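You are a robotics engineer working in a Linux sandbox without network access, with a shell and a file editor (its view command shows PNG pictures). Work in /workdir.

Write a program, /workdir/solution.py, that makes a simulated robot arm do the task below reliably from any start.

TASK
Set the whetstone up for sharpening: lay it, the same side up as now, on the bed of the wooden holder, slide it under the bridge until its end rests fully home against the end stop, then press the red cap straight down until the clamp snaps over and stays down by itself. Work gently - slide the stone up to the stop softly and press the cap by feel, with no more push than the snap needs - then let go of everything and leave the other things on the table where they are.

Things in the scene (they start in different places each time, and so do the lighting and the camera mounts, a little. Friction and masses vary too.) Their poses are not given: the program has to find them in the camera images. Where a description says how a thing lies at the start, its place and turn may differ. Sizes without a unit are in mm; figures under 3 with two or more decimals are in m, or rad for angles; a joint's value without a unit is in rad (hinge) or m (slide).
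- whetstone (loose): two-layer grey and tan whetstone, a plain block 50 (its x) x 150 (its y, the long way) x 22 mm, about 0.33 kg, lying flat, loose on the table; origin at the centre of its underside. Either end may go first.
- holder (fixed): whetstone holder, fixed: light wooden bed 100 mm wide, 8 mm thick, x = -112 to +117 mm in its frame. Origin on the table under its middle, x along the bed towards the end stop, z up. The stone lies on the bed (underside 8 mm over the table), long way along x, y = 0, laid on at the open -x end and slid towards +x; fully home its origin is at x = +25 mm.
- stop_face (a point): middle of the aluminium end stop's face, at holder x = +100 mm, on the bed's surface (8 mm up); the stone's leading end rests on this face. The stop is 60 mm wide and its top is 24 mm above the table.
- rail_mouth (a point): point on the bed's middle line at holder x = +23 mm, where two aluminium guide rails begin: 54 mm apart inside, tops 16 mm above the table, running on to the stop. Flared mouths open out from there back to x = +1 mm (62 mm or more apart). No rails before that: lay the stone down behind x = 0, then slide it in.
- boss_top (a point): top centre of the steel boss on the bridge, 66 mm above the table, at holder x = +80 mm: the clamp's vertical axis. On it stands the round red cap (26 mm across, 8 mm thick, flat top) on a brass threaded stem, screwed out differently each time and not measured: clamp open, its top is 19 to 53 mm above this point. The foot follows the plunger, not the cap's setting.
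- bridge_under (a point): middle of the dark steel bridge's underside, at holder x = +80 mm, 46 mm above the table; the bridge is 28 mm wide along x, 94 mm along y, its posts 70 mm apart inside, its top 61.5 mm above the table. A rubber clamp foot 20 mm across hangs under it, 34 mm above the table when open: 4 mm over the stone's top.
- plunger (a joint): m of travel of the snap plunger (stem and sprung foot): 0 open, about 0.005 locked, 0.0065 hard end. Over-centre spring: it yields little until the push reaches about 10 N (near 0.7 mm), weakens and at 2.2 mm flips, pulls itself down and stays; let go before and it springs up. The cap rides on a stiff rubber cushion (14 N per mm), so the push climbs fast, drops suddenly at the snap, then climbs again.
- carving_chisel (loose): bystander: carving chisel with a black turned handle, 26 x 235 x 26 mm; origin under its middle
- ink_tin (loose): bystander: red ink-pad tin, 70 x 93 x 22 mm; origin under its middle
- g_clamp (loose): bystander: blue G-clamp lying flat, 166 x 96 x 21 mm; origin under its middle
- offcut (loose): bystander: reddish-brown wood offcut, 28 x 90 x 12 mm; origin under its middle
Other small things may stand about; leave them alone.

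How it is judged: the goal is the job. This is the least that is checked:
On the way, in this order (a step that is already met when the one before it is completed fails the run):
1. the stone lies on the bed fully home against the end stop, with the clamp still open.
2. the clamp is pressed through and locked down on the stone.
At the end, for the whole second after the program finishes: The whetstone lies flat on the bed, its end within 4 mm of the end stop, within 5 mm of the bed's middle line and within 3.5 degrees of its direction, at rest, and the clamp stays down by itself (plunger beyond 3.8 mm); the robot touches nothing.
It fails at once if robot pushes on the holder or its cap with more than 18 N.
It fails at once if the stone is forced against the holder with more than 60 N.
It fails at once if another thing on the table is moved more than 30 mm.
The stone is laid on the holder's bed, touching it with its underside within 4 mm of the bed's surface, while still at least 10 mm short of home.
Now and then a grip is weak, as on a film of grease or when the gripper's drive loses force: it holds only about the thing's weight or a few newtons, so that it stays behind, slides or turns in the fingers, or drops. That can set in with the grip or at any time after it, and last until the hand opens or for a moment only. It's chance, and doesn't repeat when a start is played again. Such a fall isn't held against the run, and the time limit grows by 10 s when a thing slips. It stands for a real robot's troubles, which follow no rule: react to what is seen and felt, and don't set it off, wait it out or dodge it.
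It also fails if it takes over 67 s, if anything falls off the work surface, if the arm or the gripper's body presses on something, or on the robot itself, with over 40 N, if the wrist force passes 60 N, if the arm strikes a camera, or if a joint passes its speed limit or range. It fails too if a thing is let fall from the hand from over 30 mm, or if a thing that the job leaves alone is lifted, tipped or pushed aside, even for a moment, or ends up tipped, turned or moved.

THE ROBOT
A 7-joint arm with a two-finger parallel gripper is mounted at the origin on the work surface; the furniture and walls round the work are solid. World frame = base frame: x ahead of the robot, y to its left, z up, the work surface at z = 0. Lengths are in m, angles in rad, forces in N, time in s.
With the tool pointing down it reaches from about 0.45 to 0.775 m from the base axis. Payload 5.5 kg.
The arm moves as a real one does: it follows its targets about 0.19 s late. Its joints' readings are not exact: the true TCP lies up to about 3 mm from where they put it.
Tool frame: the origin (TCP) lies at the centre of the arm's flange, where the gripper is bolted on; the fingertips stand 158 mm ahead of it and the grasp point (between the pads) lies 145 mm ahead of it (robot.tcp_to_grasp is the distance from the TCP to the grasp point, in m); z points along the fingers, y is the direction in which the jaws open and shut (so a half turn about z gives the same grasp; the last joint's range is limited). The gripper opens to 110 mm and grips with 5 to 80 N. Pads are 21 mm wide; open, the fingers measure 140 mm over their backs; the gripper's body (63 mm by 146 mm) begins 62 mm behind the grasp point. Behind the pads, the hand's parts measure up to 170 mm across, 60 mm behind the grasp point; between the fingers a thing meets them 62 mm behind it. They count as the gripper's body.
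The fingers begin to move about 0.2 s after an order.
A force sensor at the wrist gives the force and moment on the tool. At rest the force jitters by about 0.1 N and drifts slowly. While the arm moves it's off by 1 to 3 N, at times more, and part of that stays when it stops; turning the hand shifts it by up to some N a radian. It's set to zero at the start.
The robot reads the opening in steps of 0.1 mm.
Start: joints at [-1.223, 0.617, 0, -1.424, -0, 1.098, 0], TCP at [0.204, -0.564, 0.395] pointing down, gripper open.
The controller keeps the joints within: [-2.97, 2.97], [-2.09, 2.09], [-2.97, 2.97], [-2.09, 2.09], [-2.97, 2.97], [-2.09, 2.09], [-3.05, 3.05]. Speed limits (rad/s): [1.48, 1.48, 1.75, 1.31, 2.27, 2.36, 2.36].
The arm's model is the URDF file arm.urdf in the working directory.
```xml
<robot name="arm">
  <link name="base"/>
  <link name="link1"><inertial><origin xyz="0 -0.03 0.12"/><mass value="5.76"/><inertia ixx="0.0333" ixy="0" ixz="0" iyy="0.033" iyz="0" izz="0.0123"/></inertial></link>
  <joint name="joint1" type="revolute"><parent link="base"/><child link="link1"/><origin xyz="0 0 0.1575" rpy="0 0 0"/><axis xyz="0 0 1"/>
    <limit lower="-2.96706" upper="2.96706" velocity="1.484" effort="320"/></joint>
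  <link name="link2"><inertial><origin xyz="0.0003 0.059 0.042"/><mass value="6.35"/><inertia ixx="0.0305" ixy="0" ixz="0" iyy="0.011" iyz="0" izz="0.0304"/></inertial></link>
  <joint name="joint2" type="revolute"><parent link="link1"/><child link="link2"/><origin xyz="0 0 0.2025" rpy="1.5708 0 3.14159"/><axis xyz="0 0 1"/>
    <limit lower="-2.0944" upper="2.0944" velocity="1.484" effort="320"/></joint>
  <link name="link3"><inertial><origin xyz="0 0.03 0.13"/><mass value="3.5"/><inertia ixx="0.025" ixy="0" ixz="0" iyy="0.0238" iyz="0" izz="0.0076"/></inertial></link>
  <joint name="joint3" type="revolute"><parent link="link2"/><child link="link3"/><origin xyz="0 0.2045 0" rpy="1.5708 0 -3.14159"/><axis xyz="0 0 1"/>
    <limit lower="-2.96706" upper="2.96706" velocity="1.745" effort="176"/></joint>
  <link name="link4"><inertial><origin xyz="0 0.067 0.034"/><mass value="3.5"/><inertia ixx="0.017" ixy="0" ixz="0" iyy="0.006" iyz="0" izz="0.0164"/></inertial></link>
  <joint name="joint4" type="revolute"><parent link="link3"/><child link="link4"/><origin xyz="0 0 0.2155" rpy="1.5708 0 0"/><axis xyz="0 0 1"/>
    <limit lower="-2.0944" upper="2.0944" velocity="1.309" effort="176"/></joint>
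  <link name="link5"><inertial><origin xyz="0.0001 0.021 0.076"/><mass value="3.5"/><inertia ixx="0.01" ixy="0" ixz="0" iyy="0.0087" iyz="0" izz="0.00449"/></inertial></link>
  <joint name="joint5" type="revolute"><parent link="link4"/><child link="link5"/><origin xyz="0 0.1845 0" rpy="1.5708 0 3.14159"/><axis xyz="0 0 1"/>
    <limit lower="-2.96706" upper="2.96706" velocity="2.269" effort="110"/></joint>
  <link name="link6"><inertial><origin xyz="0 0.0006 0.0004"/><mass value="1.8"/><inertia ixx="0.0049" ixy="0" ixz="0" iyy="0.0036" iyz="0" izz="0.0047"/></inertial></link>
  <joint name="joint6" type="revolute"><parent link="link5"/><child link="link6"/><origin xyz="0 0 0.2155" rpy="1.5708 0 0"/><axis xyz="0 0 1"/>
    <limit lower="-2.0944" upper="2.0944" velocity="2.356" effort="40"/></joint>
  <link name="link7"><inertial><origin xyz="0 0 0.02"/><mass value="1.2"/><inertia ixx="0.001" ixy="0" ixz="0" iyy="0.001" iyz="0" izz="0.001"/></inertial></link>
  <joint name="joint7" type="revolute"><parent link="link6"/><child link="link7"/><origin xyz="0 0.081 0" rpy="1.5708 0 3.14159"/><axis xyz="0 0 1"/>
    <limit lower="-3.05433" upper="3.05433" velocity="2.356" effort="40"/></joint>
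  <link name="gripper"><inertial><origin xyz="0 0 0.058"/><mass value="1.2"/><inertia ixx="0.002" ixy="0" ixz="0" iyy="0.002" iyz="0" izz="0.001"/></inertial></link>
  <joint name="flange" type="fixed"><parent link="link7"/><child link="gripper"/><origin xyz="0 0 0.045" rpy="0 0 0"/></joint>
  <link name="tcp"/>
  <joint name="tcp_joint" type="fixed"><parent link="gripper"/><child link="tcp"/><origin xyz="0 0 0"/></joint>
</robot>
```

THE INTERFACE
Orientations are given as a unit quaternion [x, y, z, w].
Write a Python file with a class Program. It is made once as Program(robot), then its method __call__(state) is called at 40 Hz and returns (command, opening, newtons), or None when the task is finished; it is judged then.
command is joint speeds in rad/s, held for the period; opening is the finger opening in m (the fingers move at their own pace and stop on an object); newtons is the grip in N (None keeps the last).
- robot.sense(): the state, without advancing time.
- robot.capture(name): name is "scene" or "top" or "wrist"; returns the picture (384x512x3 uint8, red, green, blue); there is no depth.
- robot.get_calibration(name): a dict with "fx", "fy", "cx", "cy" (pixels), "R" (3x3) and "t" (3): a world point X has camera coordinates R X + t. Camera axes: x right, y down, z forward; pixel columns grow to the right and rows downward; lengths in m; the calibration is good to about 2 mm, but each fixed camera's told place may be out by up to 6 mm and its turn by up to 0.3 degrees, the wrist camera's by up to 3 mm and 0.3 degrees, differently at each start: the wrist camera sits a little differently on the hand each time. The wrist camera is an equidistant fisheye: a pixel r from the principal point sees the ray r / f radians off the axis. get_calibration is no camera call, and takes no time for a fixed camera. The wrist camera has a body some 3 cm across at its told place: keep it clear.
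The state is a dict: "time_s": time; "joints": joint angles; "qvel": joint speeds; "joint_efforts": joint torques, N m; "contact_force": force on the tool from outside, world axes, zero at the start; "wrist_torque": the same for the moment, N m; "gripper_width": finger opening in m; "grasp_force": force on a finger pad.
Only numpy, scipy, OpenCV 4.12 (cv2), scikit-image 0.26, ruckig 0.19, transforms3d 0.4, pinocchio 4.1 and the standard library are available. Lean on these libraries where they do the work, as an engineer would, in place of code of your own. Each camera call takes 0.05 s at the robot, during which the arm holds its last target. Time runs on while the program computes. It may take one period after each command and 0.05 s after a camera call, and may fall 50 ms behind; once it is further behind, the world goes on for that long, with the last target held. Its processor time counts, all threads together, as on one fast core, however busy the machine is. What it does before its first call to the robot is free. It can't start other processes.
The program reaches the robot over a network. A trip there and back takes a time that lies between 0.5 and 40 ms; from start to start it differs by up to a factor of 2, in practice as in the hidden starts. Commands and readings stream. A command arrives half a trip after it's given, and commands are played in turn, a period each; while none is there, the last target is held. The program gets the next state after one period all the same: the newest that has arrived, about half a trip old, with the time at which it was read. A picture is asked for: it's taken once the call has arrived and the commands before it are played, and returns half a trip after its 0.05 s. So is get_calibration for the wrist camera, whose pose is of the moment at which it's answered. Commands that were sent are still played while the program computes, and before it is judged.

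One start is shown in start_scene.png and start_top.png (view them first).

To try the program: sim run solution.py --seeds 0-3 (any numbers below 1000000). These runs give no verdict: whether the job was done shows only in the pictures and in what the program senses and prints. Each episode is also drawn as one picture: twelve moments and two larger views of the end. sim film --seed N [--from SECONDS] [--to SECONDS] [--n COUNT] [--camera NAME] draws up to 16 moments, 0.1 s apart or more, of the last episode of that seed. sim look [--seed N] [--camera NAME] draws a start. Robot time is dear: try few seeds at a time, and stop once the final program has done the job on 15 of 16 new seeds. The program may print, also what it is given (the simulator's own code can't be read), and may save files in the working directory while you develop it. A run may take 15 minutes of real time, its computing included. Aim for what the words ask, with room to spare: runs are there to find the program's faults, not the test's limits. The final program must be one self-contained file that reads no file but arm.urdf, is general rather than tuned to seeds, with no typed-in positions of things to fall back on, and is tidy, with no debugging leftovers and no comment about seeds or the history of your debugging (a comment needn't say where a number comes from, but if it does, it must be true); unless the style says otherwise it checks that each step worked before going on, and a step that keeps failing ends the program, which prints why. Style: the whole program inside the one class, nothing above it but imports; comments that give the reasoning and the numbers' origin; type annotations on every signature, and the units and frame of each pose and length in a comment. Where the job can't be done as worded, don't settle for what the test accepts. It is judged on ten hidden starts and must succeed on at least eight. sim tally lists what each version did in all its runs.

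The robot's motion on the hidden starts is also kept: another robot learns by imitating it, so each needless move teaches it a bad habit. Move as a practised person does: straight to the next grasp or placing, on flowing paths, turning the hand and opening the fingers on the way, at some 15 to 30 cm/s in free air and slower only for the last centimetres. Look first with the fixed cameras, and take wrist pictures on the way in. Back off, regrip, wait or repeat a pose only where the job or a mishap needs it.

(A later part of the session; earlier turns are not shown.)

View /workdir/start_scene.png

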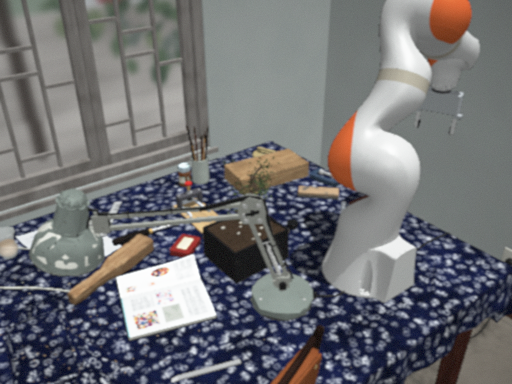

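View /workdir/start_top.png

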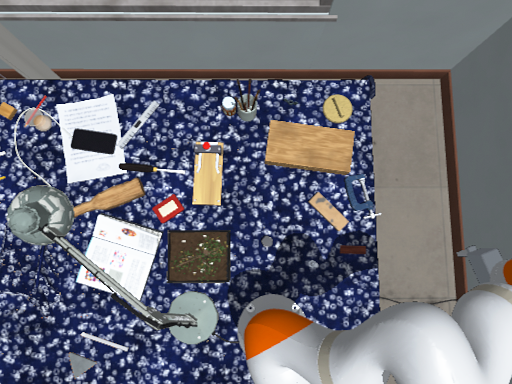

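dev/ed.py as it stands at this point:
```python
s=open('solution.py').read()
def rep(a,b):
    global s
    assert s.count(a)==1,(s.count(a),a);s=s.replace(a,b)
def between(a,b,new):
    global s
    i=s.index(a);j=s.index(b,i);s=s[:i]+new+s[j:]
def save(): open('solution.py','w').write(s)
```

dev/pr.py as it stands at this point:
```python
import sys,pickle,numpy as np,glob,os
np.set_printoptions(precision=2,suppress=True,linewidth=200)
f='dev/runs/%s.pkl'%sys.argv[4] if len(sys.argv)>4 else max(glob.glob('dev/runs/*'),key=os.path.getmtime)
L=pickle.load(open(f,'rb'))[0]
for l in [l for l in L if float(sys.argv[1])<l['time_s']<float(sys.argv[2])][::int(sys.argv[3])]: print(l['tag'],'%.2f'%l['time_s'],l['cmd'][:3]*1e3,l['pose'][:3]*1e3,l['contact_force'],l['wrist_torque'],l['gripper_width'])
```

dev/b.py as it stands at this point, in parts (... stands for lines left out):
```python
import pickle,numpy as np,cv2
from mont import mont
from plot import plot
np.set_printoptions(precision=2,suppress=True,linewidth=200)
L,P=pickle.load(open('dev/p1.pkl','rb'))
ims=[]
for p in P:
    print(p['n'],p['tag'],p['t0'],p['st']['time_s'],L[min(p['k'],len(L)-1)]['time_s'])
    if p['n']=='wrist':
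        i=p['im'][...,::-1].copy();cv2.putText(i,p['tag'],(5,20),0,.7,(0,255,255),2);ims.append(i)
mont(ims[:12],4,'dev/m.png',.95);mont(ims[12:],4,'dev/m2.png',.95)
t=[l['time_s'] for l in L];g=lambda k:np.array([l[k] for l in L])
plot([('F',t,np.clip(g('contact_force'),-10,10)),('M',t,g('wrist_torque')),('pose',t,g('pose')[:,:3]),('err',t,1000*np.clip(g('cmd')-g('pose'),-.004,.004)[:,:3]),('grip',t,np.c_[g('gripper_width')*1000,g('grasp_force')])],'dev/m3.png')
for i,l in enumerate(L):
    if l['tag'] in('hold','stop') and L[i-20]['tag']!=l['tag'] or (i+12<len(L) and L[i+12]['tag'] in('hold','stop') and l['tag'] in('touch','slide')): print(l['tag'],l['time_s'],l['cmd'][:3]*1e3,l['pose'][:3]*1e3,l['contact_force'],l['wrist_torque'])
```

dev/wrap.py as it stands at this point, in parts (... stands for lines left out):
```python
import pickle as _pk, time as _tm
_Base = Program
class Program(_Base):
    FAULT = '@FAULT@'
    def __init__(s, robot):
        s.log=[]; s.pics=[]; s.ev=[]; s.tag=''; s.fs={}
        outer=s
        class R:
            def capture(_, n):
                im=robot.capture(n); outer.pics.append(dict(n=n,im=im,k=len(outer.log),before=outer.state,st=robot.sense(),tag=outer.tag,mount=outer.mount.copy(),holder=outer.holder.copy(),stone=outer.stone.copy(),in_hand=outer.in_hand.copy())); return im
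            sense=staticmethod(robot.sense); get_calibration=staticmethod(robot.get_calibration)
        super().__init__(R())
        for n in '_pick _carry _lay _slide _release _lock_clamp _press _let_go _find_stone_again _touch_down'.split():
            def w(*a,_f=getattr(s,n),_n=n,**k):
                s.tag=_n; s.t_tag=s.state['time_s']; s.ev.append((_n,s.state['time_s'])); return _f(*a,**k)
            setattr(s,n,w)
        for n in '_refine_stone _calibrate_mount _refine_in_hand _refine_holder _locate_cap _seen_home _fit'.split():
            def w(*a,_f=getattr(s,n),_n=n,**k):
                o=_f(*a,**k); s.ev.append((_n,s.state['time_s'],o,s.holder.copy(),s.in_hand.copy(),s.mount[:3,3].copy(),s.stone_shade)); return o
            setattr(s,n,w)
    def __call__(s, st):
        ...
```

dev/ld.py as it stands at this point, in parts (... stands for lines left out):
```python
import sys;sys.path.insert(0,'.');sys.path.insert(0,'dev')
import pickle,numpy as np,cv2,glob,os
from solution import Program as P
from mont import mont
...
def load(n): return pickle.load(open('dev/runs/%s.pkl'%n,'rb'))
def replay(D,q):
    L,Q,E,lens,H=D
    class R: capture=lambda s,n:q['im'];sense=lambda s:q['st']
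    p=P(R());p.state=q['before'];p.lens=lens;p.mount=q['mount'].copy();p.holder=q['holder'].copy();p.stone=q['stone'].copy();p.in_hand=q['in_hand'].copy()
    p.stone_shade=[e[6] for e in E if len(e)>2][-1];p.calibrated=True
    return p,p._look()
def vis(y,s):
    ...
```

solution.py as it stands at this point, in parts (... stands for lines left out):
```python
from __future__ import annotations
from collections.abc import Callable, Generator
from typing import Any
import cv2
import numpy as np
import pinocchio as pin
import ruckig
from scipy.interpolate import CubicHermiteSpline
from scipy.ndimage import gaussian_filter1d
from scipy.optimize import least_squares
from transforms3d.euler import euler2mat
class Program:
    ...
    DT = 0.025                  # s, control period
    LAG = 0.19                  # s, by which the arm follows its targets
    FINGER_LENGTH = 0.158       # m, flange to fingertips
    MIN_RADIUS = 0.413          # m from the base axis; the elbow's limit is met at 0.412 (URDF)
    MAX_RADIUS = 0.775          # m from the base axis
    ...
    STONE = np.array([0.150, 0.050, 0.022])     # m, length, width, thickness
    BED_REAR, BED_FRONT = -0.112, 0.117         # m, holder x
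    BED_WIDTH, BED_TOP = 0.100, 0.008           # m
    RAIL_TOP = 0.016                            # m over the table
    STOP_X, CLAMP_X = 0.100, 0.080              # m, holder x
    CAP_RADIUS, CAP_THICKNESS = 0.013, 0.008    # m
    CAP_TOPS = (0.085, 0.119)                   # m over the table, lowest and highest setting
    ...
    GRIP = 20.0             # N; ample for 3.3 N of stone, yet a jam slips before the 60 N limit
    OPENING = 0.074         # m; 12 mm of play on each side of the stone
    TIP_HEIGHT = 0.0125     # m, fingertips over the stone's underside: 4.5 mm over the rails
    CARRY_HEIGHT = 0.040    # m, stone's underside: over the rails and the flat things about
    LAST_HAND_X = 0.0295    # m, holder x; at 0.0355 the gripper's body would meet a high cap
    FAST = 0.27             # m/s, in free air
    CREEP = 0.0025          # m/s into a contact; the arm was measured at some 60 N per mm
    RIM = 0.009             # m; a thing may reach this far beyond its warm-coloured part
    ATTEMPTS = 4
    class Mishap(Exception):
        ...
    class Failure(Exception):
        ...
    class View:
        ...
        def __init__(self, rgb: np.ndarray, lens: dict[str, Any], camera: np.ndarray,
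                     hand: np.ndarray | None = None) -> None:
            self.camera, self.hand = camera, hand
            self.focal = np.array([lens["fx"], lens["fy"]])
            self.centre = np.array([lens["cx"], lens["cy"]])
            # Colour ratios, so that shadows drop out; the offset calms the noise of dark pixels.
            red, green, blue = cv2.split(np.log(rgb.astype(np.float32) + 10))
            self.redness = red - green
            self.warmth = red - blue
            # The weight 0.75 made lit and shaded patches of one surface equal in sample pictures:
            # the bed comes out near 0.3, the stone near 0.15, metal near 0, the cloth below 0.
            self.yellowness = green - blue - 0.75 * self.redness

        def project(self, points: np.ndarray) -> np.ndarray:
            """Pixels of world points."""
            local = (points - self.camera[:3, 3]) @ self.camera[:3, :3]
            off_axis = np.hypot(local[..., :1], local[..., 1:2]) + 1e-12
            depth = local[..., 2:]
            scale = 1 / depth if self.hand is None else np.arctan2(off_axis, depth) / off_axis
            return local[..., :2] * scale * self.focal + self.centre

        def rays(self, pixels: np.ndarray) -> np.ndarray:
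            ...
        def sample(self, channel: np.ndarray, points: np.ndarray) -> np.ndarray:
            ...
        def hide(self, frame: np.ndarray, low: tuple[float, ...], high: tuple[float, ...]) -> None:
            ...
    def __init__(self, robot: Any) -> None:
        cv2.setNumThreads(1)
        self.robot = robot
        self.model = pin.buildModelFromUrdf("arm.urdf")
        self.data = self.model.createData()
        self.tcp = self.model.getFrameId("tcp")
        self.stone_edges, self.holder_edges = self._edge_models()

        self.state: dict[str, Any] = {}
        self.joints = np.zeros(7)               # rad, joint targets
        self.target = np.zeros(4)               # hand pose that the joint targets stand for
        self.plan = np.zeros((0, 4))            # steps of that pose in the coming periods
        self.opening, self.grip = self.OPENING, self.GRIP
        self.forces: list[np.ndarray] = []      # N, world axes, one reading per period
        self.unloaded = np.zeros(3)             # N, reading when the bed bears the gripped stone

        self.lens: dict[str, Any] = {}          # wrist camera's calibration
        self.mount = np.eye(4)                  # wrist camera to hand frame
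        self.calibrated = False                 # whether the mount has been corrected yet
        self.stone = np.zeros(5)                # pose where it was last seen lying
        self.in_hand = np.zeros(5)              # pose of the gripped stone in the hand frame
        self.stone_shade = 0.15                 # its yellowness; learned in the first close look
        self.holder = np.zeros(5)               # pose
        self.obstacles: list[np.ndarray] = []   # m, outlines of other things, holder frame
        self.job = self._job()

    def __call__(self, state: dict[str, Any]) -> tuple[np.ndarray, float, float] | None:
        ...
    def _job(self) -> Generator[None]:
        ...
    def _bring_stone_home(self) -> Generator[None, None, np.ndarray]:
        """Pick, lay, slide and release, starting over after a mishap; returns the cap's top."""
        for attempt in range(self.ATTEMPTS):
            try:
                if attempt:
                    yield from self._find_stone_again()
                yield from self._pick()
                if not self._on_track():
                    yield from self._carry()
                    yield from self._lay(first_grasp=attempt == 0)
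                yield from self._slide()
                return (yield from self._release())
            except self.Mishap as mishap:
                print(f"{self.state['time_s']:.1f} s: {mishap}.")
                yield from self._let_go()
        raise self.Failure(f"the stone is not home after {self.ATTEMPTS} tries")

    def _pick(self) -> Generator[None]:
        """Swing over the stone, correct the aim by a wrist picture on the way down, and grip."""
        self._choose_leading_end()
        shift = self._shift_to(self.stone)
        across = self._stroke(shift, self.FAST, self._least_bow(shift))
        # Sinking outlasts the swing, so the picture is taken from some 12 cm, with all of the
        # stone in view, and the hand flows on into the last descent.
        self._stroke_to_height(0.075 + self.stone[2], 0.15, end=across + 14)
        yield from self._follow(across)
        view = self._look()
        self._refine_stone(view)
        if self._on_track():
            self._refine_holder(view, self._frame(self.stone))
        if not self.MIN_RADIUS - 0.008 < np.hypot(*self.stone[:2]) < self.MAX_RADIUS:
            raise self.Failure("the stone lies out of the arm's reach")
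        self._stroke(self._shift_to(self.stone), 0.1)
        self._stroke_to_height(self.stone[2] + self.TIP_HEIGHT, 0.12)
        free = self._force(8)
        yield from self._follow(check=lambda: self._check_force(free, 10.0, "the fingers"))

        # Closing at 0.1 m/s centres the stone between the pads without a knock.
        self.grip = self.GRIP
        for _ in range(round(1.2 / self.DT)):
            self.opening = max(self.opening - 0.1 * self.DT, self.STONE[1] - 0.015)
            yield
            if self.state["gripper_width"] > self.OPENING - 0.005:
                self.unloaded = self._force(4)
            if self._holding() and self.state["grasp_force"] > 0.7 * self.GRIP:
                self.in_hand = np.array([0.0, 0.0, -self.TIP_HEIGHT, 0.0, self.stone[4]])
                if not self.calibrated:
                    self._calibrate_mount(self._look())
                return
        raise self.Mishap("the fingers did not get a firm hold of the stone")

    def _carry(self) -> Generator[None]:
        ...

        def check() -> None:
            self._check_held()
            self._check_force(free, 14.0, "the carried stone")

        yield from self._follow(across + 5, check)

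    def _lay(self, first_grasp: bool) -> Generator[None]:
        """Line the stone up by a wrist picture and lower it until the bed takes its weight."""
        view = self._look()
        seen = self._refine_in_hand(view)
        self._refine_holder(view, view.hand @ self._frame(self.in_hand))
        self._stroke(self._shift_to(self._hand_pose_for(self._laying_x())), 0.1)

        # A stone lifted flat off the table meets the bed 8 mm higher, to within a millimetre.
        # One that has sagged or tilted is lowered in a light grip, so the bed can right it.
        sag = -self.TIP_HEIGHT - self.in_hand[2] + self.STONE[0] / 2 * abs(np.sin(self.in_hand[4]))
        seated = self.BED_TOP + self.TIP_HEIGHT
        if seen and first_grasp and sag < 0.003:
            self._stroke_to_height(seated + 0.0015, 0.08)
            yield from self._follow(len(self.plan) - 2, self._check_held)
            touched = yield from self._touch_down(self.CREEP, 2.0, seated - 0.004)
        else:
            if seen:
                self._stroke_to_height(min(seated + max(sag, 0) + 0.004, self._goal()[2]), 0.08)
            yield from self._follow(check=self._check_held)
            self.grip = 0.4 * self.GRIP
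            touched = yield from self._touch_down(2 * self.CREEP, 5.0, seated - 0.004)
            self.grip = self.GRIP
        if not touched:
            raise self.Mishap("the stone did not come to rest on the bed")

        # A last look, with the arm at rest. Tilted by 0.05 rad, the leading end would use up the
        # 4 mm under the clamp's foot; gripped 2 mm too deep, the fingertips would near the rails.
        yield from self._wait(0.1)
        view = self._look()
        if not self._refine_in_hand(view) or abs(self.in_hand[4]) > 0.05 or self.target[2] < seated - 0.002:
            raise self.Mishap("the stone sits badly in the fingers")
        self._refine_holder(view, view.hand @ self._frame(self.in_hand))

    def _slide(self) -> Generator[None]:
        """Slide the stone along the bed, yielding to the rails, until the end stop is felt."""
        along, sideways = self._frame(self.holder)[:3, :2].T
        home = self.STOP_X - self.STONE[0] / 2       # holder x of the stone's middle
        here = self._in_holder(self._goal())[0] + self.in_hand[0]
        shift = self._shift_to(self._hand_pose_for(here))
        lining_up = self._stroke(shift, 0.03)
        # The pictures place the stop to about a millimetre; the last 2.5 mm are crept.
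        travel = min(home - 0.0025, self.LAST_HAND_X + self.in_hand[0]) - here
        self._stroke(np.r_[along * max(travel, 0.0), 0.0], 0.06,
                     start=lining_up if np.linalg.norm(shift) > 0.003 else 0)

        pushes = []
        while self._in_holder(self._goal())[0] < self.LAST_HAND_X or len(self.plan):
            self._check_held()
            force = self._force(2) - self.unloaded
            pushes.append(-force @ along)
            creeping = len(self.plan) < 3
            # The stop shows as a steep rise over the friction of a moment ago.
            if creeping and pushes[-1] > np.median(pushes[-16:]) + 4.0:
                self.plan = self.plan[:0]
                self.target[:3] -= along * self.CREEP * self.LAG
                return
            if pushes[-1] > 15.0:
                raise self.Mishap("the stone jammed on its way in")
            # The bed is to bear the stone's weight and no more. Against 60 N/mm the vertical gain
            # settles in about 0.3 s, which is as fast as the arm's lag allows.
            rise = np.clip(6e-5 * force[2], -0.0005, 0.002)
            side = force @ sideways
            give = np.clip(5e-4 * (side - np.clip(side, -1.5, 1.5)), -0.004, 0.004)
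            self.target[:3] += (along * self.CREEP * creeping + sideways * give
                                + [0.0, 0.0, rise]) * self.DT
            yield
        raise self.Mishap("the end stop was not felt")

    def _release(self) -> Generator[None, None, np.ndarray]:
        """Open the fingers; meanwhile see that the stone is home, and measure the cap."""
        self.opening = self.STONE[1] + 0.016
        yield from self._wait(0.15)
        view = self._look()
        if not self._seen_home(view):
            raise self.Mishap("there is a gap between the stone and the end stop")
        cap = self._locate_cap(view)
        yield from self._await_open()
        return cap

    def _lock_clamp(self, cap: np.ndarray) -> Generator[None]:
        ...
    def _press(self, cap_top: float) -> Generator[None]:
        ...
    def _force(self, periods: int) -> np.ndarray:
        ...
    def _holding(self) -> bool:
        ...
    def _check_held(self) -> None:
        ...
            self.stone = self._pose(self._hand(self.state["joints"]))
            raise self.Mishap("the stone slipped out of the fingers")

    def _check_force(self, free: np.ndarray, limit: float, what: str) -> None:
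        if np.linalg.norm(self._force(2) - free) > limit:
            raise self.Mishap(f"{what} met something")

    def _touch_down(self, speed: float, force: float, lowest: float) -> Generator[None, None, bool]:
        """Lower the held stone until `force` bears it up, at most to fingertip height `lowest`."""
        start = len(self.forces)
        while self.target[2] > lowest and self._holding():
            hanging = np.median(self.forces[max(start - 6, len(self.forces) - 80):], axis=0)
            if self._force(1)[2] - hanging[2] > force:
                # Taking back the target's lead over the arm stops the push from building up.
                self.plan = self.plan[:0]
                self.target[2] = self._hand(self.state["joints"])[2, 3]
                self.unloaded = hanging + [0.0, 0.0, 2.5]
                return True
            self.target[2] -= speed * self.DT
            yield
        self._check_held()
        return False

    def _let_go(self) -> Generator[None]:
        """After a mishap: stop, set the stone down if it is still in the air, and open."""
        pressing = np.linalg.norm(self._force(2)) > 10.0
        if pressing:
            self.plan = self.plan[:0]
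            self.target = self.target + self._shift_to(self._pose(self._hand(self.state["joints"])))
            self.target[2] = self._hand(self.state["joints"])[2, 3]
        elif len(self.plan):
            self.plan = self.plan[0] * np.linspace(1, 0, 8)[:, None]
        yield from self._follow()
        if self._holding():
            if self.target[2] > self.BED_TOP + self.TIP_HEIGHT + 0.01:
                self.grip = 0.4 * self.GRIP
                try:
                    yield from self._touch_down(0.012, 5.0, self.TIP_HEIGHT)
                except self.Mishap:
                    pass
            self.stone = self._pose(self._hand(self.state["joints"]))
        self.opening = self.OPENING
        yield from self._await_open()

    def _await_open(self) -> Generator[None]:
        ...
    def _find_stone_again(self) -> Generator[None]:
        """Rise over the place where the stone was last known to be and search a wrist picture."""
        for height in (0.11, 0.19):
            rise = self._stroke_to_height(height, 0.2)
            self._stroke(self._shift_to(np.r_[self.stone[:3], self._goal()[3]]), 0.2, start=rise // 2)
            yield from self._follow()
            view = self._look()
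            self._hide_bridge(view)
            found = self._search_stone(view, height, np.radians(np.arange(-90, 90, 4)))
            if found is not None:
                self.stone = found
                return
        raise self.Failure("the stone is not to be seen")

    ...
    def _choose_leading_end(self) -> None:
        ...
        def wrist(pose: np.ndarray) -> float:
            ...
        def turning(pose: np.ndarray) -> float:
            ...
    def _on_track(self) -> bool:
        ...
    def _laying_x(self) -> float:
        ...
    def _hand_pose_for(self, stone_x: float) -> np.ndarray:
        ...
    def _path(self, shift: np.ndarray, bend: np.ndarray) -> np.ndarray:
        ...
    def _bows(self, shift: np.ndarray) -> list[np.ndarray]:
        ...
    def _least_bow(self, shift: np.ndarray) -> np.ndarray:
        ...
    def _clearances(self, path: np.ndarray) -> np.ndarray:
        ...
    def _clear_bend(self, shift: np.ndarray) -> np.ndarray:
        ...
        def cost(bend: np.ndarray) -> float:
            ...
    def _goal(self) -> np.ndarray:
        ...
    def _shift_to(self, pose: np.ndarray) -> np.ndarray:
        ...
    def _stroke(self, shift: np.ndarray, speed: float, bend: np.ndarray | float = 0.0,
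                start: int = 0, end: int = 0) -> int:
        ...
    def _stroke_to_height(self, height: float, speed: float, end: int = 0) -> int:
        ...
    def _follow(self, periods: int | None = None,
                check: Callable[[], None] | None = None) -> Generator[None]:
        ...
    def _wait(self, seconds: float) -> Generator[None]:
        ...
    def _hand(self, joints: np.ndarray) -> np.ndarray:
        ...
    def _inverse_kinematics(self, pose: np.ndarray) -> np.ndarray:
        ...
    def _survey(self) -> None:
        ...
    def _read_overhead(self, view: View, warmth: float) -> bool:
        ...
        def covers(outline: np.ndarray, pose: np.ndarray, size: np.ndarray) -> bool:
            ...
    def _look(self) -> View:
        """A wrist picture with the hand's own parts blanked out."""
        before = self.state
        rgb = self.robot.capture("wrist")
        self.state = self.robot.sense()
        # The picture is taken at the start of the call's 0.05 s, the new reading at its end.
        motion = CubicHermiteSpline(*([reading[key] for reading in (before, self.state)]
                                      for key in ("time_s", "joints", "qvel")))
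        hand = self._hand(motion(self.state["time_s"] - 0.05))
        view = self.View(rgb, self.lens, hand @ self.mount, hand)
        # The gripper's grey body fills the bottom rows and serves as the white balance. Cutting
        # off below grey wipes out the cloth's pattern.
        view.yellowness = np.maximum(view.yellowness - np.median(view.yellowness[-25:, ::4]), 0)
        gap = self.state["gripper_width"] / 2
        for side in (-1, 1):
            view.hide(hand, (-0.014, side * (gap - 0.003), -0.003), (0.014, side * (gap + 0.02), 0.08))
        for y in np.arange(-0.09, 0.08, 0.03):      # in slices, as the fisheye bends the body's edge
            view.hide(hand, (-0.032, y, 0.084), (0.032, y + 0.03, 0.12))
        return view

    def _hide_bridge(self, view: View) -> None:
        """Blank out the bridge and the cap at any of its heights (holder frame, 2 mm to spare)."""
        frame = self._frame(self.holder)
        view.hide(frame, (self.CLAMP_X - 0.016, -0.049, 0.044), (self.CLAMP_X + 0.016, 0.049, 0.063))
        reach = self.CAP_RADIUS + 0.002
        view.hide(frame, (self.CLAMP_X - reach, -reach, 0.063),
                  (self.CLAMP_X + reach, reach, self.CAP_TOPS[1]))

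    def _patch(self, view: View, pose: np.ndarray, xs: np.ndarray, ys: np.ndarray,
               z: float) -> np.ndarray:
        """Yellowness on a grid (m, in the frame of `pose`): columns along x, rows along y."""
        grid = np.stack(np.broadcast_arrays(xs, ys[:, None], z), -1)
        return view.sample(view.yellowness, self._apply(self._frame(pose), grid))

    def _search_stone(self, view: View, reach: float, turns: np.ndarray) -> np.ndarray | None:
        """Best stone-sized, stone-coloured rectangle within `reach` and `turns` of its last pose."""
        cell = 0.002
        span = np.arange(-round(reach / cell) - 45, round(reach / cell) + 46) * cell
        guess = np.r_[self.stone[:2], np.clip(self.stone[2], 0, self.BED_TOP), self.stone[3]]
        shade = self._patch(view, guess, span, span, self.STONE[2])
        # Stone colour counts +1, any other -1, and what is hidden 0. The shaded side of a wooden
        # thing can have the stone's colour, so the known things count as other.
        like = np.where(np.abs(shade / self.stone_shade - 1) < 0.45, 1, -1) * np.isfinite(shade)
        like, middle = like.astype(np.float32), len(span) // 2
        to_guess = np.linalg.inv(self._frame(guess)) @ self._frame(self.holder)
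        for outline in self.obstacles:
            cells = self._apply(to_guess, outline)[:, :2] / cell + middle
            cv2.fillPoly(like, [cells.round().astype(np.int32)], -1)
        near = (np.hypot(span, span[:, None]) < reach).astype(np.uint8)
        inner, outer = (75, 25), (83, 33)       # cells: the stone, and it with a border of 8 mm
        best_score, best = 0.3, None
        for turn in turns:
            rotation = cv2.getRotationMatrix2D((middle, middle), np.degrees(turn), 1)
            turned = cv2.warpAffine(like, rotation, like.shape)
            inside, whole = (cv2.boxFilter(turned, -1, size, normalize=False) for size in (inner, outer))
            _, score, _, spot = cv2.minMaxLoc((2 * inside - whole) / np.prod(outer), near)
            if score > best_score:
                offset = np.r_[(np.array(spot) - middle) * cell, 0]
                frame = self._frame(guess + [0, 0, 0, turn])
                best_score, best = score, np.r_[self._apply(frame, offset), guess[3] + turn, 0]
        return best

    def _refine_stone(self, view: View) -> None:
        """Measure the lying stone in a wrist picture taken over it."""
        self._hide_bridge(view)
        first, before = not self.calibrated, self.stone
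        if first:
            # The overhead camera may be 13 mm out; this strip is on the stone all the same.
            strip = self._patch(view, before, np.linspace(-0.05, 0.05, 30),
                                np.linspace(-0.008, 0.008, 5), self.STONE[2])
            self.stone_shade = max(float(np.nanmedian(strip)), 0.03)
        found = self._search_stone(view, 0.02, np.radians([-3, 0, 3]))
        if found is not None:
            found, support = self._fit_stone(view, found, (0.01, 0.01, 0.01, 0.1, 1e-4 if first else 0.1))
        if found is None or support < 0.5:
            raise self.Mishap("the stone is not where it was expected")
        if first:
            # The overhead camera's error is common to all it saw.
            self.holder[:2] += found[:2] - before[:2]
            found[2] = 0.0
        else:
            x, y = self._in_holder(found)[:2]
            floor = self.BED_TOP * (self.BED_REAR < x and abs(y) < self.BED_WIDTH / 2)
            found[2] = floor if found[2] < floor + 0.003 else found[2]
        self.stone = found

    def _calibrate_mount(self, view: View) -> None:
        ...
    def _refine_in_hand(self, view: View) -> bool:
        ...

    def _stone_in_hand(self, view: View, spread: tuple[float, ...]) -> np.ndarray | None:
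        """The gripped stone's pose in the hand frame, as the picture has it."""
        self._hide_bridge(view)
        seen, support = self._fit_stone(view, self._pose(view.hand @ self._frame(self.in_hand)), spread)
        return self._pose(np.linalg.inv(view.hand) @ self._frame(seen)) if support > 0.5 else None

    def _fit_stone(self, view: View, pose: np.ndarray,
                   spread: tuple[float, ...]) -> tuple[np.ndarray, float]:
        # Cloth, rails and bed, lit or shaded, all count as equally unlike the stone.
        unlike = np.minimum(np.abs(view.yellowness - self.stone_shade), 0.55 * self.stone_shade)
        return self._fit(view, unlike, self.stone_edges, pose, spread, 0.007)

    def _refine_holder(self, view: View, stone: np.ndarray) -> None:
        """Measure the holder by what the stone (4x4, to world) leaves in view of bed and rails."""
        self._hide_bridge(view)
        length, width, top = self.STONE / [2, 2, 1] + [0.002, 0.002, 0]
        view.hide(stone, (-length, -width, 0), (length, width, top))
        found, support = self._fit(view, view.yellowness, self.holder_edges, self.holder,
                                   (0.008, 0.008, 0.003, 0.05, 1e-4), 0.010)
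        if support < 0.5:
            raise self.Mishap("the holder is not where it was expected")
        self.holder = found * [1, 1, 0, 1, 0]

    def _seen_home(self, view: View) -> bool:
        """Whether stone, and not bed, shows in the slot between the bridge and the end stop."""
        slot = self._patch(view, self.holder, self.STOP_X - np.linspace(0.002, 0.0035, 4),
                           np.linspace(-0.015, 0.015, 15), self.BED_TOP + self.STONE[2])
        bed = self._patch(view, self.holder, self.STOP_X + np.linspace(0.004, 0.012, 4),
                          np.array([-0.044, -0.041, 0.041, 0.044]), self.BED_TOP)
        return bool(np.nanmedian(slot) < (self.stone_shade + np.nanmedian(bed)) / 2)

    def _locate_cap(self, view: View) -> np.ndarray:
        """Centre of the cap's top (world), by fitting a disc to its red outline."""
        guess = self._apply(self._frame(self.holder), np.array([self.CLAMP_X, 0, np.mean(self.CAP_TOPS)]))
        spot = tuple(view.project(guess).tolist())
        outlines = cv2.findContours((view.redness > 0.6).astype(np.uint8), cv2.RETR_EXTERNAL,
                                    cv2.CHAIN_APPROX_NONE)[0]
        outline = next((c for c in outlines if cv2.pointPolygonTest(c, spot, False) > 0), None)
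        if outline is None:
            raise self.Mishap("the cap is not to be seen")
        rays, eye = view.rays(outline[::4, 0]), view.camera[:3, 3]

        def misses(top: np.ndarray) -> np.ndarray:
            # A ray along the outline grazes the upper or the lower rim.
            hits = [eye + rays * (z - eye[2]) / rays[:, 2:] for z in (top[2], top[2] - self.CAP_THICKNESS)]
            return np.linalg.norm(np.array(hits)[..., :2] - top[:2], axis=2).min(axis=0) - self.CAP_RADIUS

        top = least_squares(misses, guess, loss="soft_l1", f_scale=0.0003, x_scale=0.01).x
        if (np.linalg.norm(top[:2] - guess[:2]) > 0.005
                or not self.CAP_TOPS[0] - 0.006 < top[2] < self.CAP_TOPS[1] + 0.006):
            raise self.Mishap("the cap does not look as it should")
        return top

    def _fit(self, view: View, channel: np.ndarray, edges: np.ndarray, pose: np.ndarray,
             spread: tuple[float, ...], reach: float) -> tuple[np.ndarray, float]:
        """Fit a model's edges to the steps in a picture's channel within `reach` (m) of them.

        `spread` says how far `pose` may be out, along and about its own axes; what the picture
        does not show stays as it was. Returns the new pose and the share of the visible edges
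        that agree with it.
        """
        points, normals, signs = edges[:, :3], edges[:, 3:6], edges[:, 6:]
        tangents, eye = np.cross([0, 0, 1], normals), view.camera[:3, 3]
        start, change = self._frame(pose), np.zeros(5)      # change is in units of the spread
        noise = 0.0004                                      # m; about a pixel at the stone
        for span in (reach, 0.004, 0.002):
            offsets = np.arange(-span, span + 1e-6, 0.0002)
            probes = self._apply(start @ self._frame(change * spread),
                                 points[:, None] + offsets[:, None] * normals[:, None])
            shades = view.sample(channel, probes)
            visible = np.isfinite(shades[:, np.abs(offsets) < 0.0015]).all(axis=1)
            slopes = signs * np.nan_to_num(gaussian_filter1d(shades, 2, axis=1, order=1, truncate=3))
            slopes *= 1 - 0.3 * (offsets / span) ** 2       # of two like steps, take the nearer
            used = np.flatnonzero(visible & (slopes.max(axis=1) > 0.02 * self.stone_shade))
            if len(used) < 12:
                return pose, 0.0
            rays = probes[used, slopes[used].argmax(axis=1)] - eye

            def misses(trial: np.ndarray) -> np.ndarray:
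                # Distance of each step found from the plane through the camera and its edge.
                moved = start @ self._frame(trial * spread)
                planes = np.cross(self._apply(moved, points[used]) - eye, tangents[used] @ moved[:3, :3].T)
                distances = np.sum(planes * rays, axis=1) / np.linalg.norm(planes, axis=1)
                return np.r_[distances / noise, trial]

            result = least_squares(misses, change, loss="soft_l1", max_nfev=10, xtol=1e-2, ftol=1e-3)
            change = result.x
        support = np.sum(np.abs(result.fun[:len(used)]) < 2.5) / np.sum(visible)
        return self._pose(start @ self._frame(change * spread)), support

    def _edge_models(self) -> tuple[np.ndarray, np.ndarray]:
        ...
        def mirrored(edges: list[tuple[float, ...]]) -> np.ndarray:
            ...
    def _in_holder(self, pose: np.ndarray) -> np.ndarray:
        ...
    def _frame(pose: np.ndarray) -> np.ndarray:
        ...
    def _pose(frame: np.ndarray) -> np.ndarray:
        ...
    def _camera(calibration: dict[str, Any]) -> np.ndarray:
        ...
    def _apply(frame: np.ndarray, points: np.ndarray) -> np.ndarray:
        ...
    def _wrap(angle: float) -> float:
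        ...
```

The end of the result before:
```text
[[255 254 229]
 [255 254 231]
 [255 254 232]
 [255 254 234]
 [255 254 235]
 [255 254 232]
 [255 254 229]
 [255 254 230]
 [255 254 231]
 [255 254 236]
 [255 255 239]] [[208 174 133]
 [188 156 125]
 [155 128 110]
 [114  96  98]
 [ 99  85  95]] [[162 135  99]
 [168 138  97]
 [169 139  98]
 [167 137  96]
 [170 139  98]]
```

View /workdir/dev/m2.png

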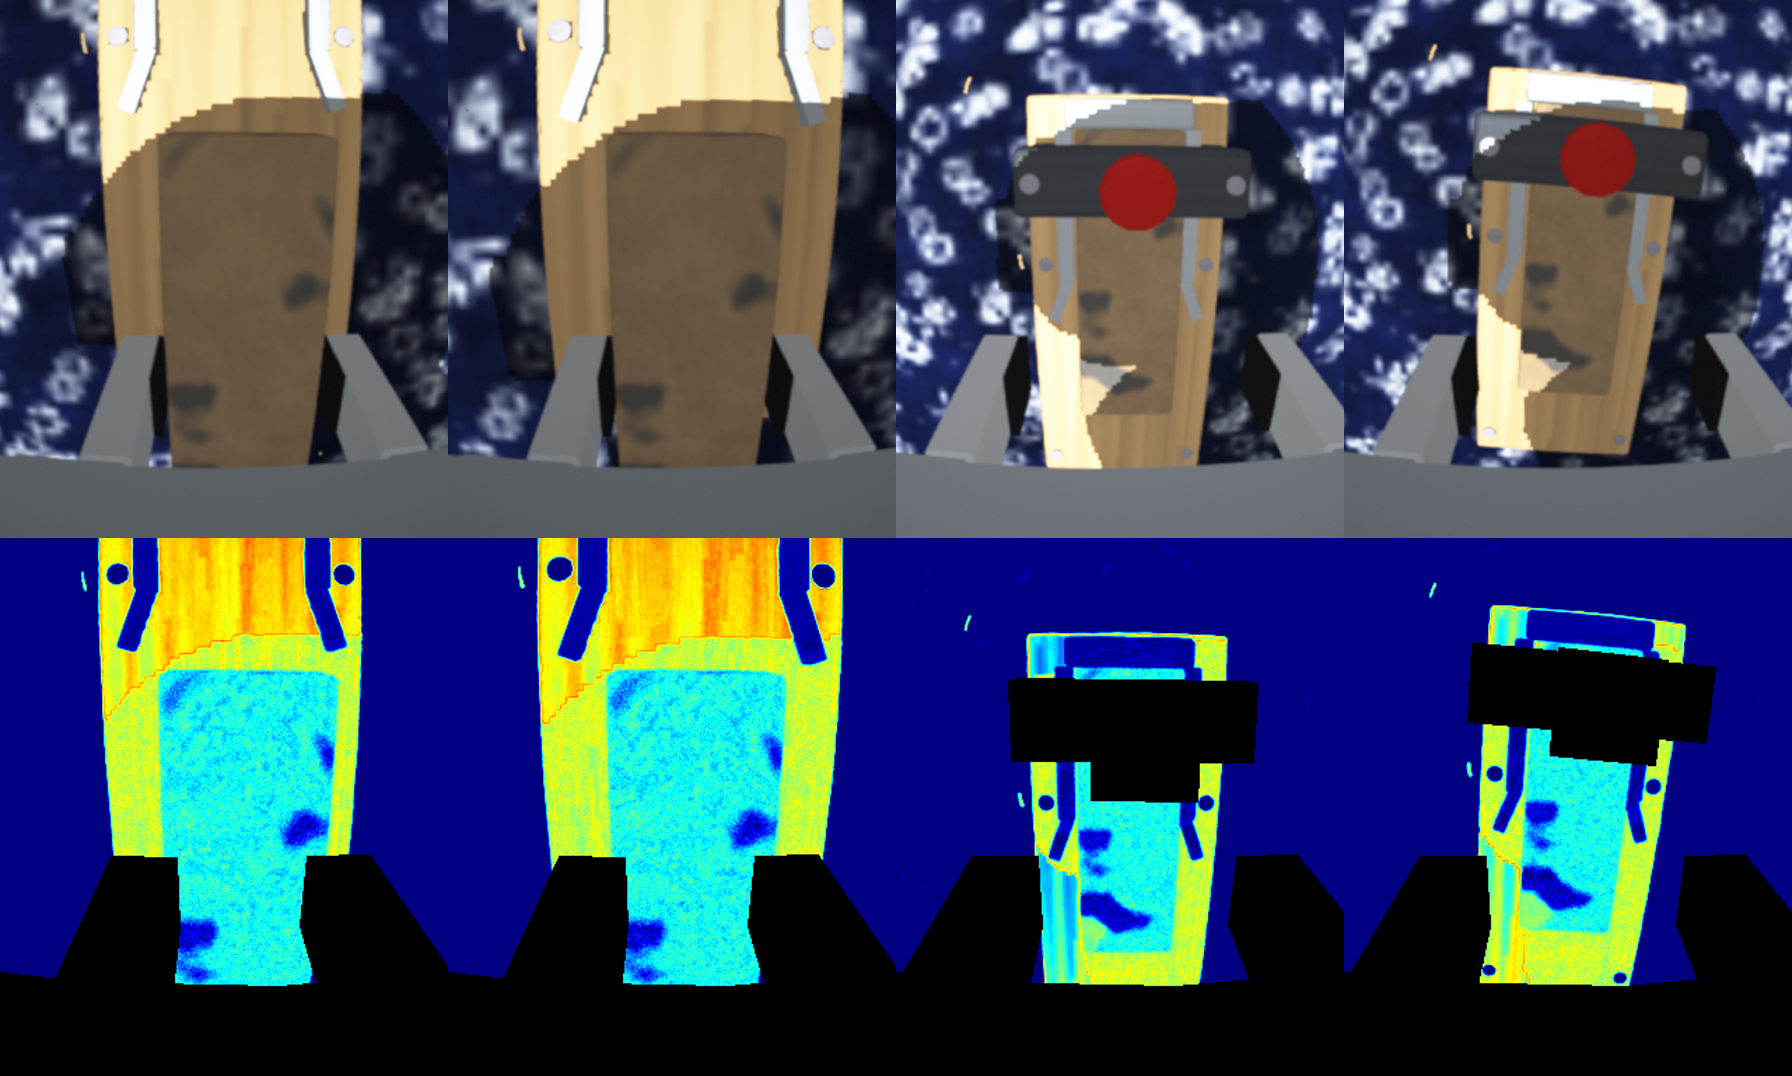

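```bash
cd /workdir; cat > dev/col.py <<'E'
from ld import *
ims=[]
for f in sorted(glob.glob('dev/runs/*'),key=os.path.getmtime)[-12:]:
    D=load(f[9:-4]);H=D[4];im=np.full((400,520,3),255,'u1')
    for y in np.arange(0,.45,.05): cv2.line(im,(0,int(390-y*1000)),(520,int(390-y*1000)),(220,)*3)
    for q in D[1][2:]:
        p,v=replay(D,q);p._hide_bridge(v) if q['tag']!='_release' else 0;G=q['im'][...,1].astype('f4')
        def put(F,xs,ys,z,c):
            g=p._apply(F,np.stack(np.broadcast_arrays(xs,ys[:,None],z),-1));a=v.sample(cv2.blur(G,(3,3)),g).ravel();b=v.sample(cv2.blur(v.yellowness,(3,3)),g).ravel()
            for u,w in zip(a,b):
                if np.isfinite(u+w): cv2.circle(im,(int(2*u),int(390-w*1000)),1,c,-1)
        if q['st']['gripper_width']<.055 and q['tag']!='_release': put(v.hand,np.linspace(0,.068,20),np.linspace(-.02,.02,12),.0095,(0,0,255))
        if q['tag']=='_touch_down': put(p._frame(H),np.linspace(-.09,-.005,30),np.array([-.046,-.042,.042,.046]),.008,(255,0,0));put(p._frame(H),np.linspace(.03,.04,5),np.linspace(-.02,.02,20),.008,(255,0,0))
        if q['tag']=='_release': put(p._frame(H),np.linspace(.103,.114,10),np.array([-.046,-.042,-.038,.038,.042,.046]),.008,(255,150,0));put(p._frame(H),np.linspace(.096,.098,4),np.linspace(-.015,.015,20),.03,(0,150,255))
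    cv2.putText(im,f[9:-4]+' %.3f'%p.stone_shade,(5,20),0,.6,0);ims.append(im)
mont(ims,3,'dev/m2.png')
E
python dev/col.py
```

View /workdir/dev/m2.png

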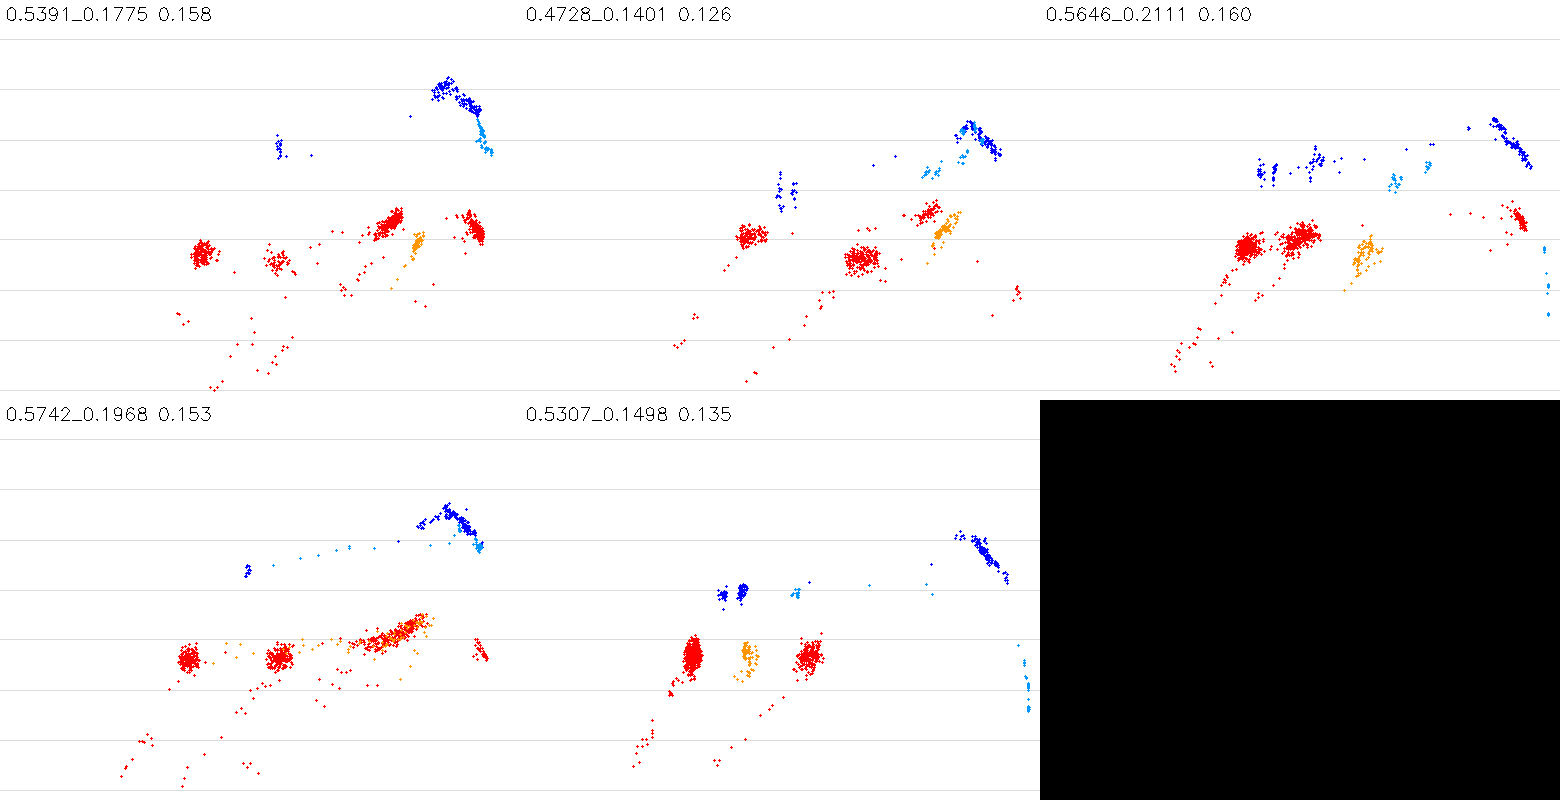

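```bash
cd /workdir; cat > dev/ed5.py <<'E'
from ed import *
between("            red, green, blue = cv2.split","        def project",'''            red, green, blue = cv2.split(np.log(rgb.astype(np.float32) + 10))
            self.redness = red - green
            self.warmth = red - blue
            # The weight 0.75 made lit and shaded patches of one surface equal in sample pictures:
            # the stone comes out at 0.13 to 0.16, the bed over 0.19, metal near 0, the cloth below.
            self.yellowness = green - blue - 0.75 * self.redness
            self.brightness = rgb[..., 1]

''')
between("        view.yellowness = np.maximum","        gap = self.state",'''        yellowness = np.maximum(view.yellowness - np.median(view.yellowness[-25:, ::4]), 0)
        # Where red saturates ahead of green, wood and stone were seen to read a fifth too yellow.
        excess = np.interp(np.arange(256), (170, 210, 232, 245), (1.0, 1.2, 1.2, 1.0))
        view.yellowness = yellowness / excess.astype(np.float32)[view.brightness]
''')
rep('''        self.stone_shade = 0.15                 # its yellowness; learned in the first close look
''','''        self.stop_felt = 0                      # times it has been pushed against the end stop
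''')
between("    def _patch(","    def _search_stone",'''    def _stoneness(self, view: View) -> np.ndarray:
        """1 where a pixel has the stone's colour, 0 where it has not, NaN where it is hidden."""
        warm = np.clip((view.yellowness - 0.02) / 0.06, 0, 1)
        if not self.calibrated:
            return warm     # until it is first gripped, it has only the cloth around it
        # The bed is yellower than the stone, or else so bright that its colour is burnt out.
        return warm * np.clip((0.195 - view.yellowness) / 0.04, 0, 1) * (view.brightness < 250)

    def _patch(self, view: View, channel: np.ndarray, pose: np.ndarray, xs: np.ndarray,
               ys: np.ndarray, z: float) -> np.ndarray:
        """A channel on a grid (m, in the frame of `pose`): columns along x, rows along y."""
        grid = np.stack(np.broadcast_arrays(xs, ys[:, None], z), -1)
        return view.sample(channel, self._apply(self._frame(pose), grid))

''')
rep("        shade = self._patch(view, guess, span, span, self.STONE[2])\n","")
rep('''        like = np.where(np.abs(shade / self.stone_shade - 1) < 0.45, 1, -1) * np.isfinite(shade)
        like, middle = like.astype(np.float32), len(span) // 2
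''','''        like = np.nan_to_num(2 * self._patch(view, self._stoneness(view), guess, span, span, self.STONE[2]) - 1)
        middle = len(span) // 2
''')
between("        if first:\n            # The overhead camera may","        found = self._search_stone","        # The overhead camera may be 13 mm out.\n")
rep("self._fit_stone(view, found, (0.01, 0.01, 0.01, 0.1, 1e-4 if first else 0.1))","""self._fit(view, self._stoneness(view), self.stone_edges, found,
                                       (0.01, 0.01, 0.01, 0.1, 1e-4 if first else 0.1), 0.007)""")
rep("        seen, support = self._fit_stone(view, self._pose(view.hand @ self._frame(self.in_hand)), spread)\n","""        expected = self._pose(view.hand @ self._frame(self.in_hand))
        seen, support = self._fit(view, self._stoneness(view), self.stone_edges, expected, spread, 0.007)
""")
between("    def _fit_stone","    def _refine_holder","")
rep("self._fit(view, view.yellowness, self.holder_edges","self._fit(view, np.minimum(view.yellowness / 0.15, 1), self.holder_edges")
rep("> 0.02 * self.stone_shade","> 0.03")
rep("steps in a picture's channel within","steps in a channel (0 to 1) within")
between('''        slot = self._patch(''',"    def _locate_cap",'''        slot = self._patch(view, view.yellowness, self.holder, self.STOP_X - np.linspace(0.002, 0.0035, 4),
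                           np.linspace(-0.015, 0.015, 15), self.BED_TOP + self.STONE[2])
        return bool(np.median(slot) < 0.185)

''')
rep("        if not self._seen_home(view):","        # A stop that has been felt twice is believed over the colours.\n        if self.stop_felt < 2 and not self._seen_home(view):")
rep("view.redness > 0.6","view.redness > 0.5")
rep("self.CREEP * self.LAG\n","self.CREEP * self.LAG\n                self.stop_felt += 1\n")
rep('''                if not self._on_track():
                    yield from self._carry()
                    yield from self._lay(first_grasp=attempt == 0)
                yield from self._slide()
''','''                if self._on_track():
                    yield from self._slide(doubt=0.006)
                else:
                    yield from self._carry()
                    yield from self._lay()
                    yield from self._slide(doubt=0.0015)
''')
rep('''    def _slide(self) -> Generator[None]:
        """Slide the stone along the bed, yielding to the rails, until the end stop is felt."""''','''    def _slide(self, doubt: float) -> Generator[None]:
        """Slide the stone along the bed, yielding to the rails, until the end stop is felt.

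        It creeps the last `doubt` metres, by which the pictures may be wrong about the distance.
        """''')
rep('''        # The pictures place the stop to about a millimetre; the last 2.5 mm are crept.
''','');rep("home - 0.0025","home - doubt")
rep('''        if self._on_track():
            self._refine_holder(view, self._frame(self.stone))
''','''        behind = 0.0
        if self._on_track():
            self._refine_holder(view, self._frame(self.stone))
            behind = 0.008      # m; it need not be lifted, and this leaves the hand more travel
''')
rep('''        self._stroke(self._shift_to(self.stone), 0.1)
''','''        grasp = self._apply(self._frame(self.stone), np.array([-behind, 0, 0]))
        self._stroke(self._shift_to(np.r_[grasp, self.stone[3]]), 0.1)
''')
rep("np.array([0.0, 0.0, -self.TIP_HEIGHT, 0.0, self.stone[4]])","np.array([behind, 0.0, -self.TIP_HEIGHT, 0.0, self.stone[4]])")
rep("def _lay(self, first_grasp: bool)","def _lay(self)")
between("        # A stone lifted flat","        self._refine_holder(view, view.hand @ self._frame(self.in_hand))\n\n    def _slide",'''        # A stone lifted flat off the table meets the bed 8 mm higher, to within half a millimetre.
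        # One that has sagged or tilted is lowered in a light grip, so that the bed can right it.
        sag = -self.TIP_HEIGHT - self.in_hand[2] + self.STONE[0] / 2 * abs(np.sin(self.in_hand[4]))
        seated = self.BED_TOP + self.TIP_HEIGHT
        if seen and sag < 0.002:
            self._stroke_to_height(seated + 0.001, 0.08)
            touched = yield from self._touch_down(0.6 * self.CREEP, 2.0, seated - 0.003)
        else:
            self._stroke_to_height(min(seated + (sag + 0.004 if seen else 0.01), self._goal()[2]), 0.08)
            self.grip = 0.4 * self.GRIP
            touched = yield from self._touch_down(1.5 * self.CREEP, 5.0, seated - 0.003)
            self.grip = self.GRIP
        self._check_held()
        if not touched:
            raise self.Mishap("the stone did not come to rest on the bed")

        # A last look, with the arm at rest. Tilted by 0.05 rad, the leading end would use up the
        # 4 mm under the clamp's foot. Gripped 2 mm too deep, the fingertips would near the rails;
        # with less than 5 mm between the pads, it might be lost on the way.
        yield from self._wait(0.1)
        view = self._look()
        tilted = self._refine_in_hand(view) and abs(self.in_hand[4]) > 0.05
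        if tilted or not -0.002 < self.target[2] - seated < 0.0045:
            raise self.Mishap("the stone sits badly in the fingers")
''')
between("    def _touch_down","    def _let_go",'''    def _touch_down(self, speed: float, force: float, lowest: float) -> Generator[None, None, bool]:
        """Play out the plan and creep on down until `force` bears the held stone up.

        False if it is lost first, or if the fingertips get down to `lowest` (world z).
        """
        start = len(self.forces) - 4
        while self.target[2] > lowest and self._holding():
            hanging = np.median(self.forces[start:][-80:], axis=0)
            creeping = len(self.plan) < 3
            # Until the arm has slowed down the sensor may be some 3 N out.
            if self._force(1)[2] - hanging[2] > force + (0.0 if creeping else 3.0):
                # Taking back the target's lead over the arm stops the push from building up.
                self.target = self._goal()
                self.plan = self.plan[:0]
                self.target[2] = self._hand(self.state["joints"])[2, 3]
                self.unloaded = hanging + [0.0, 0.0, 2.5]       # most of the stone's 3.3 N
                return True
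            self.target[2] -= speed * self.DT * creeping
            yield
        return False

''')
rep('''                try:
                    yield from self._touch_down(0.012, 5.0, self.TIP_HEIGHT)
                except self.Mishap:
                    pass
''','''                yield from self._touch_down(0.012, 5.0, self.TIP_HEIGHT)
''')
rep('''            self.target = self.target + self._shift_to(self._pose(self._hand(self.state["joints"])))
            self.target[2] = self._hand(self.state["joints"])[2, 3]
''','''            self.target = self._pose(self._hand(self.state["joints"]))[:4]
''')
save()
E
python dev/ed5.py; sed -i 's/,s.stone_shade))/,0.))/' dev/wrap.py; sed -i 's/p.stone_shade=\[e\[6\] for e in E if len(e)>2\]\[-1\];/p.stone_shade=0;/' dev/ld.py
cat > dev/rp.py <<'E'
from ld import *
np.set_printoptions(precision=1)
for f in sorted(glob.glob('dev/runs/*'),key=os.path.getmtime):
    D=load(f[9:-4]);print(f);ih=np.array([0,0,-.0125,0,0]);m=None
    for k,q in enumerate(D[1][1:]):
        p,v=replay(D,q);S=[];of=p._fit
        def fit(*a): o=of(*a);S.append(round(o[1],2));return o
        p._fit=fit
        try:
            if k==0: p.calibrated=False;p._refine_stone(v);print('  first',S,p.stone*1e3)
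            elif q['tag']=='_pick' and q['st']['gripper_width']<.055: p.calibrated=False;p._calibrate_mount(v);m=p.mount;print('  cal',S,p.in_hand*1e3,p.mount[:3,3]*1e3)
            elif q['tag'] in('_lay','_touch_down'):
                v.camera=v.hand@m;p.in_hand[2:]=ih[2:];p._refine_in_hand(v);p._refine_holder(v,v.hand@p._frame(p.in_hand));print('  lay',S,p.in_hand*1e3,p.holder*1e3)
            elif q['tag']=='_release': print('  home',p._seen_home(v),p._locate_cap(v)*1e3)
            elif q['tag']=='_find_stone_again':
                p._hide_bridge(v);p.stone=p._search_stone(v,.11,np.radians(np.arange(-90,90,4)));print('  search',p._in_holder(p.stone)*1e3);p._refine_stone(v);print('  ref',S,p._in_holder(p.stone)*1e3,p._on_track())
        except Exception as e: print('  ',q['tag'],repr(e),S)
E
python dev/rp.py
```

```text
dev/runs/0.5391_0.1775.pkl
   _pick Mishap('the stone is not where it was expected') [0.0]
   _pick Mishap('the stone is not seen between the fingers') [0.0]
   _lay ValueError('matmul: Input operand 1 does not have enough dimensions (has 0, gufunc core with signature (n?,k),(k,m?)->(n?,m?) requires 1)') []
   _touch_down ValueError('matmul: Input operand 1 does not have enough dimensions (has 0, gufunc core with signature (n?,k),(k,m?)->(n?,m?) requires 1)') []
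  home True [622.  187.6  97.2]
dev/runs/0.4728_0.1401.pkl
   _pick Mishap('the stone is not where it was expected') [0.0]
   _pick Mishap('the stone is not seen between the fingers') [0.0]
   _lay ValueError('matmul: Input operand 1 does not have enough dimensions (has 0, gufunc core with signature (n?,k),(k,m?)->(n?,m?) requires 1)') []
   _touch_down ValueError('matmul: Input operand 1 does not have enough dimensions (has 0, gufunc core with signature (n?,k),(k,m?)->(n?,m?) requires 1)') []
  home True [558.  140.8 108.4]
dev/runs/0.5646_0.2111.pkl
   _pick Mishap('the stone is not where it was expected') [0.0]
   _pick Mishap('the stone is not seen between the fingers') [0.0]
   _lay ValueError('matmul: Input operand 1 does not have enough dimensions (has 0, gufunc core with signature (n?,k),(k,m?)->(n?,m?) requires 1)') []
   _touch_down ValueError('matmul: Input operand 1 does not have enough dimensions (has 0, gufunc core with signature (n?,k),(k,m?)->(n?,m?) requires 1)') []
  home True [648.3 205.7  86.8]
dev/runs/0.5742_0.1968.pkl
   _pick Mishap('the stone is not where it was expected') [0.0]
   _pick Mishap('the stone is not seen between the fingers') [0.0]
  search [  -45.   -224.9     8.  -1383.4    -0. ]
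   _find_stone_again Mishap('the stone is not where it was expected') [0.0]
   _lay ValueError('matmul: Input operand 1 does not have enough dimensions (has 0, gufunc core with signature (n?,k),(k,m?)->(n?,m?) requires 1)') []
   _touch_down ValueError('matmul: Input operand 1 does not have enough dimensions (has 0, gufunc core with signature (n?,k),(k,m?)->(n?,m?) requires 1)') []
  home True [647.  179.8  96.1]
dev/runs/0.5307_0.1498.pkl
   _pick Mishap('the stone is not where it was expected') [0.0]
   _pick Mishap('the stone is not seen between the fingers') [0.0]
   _lay ValueError('matmul: Input operand 1 does not have enough dimensions (has 0, gufunc core with signature (n?,k),(k,m?)->(n?,m?) requires 1)') []
   _touch_down ValueError('matmul: Input operand 1 does not have enough dimensions (has 0, gufunc core with signature (n?,k),(k,m?)->(n?,m?) requires 1)') []
  home True [611.9 151.1  88.1]
  search [22.9  1.9  8.  35.  -0. ]
   _find_stone_again Mishap('the stone is not where it was expected') [np.float64(0.15)]
  search [23.5  0.4  8.  36.3 -0. ]
   _find_stone_again Mishap('the stone is not where it was expected') [np.float64(0.2)]
  search [23.8  0.6  8.  36.  -0. ]
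   _find_stone_again Mishap('the stone is not where it was expected') [np.float64(0.3)]
```

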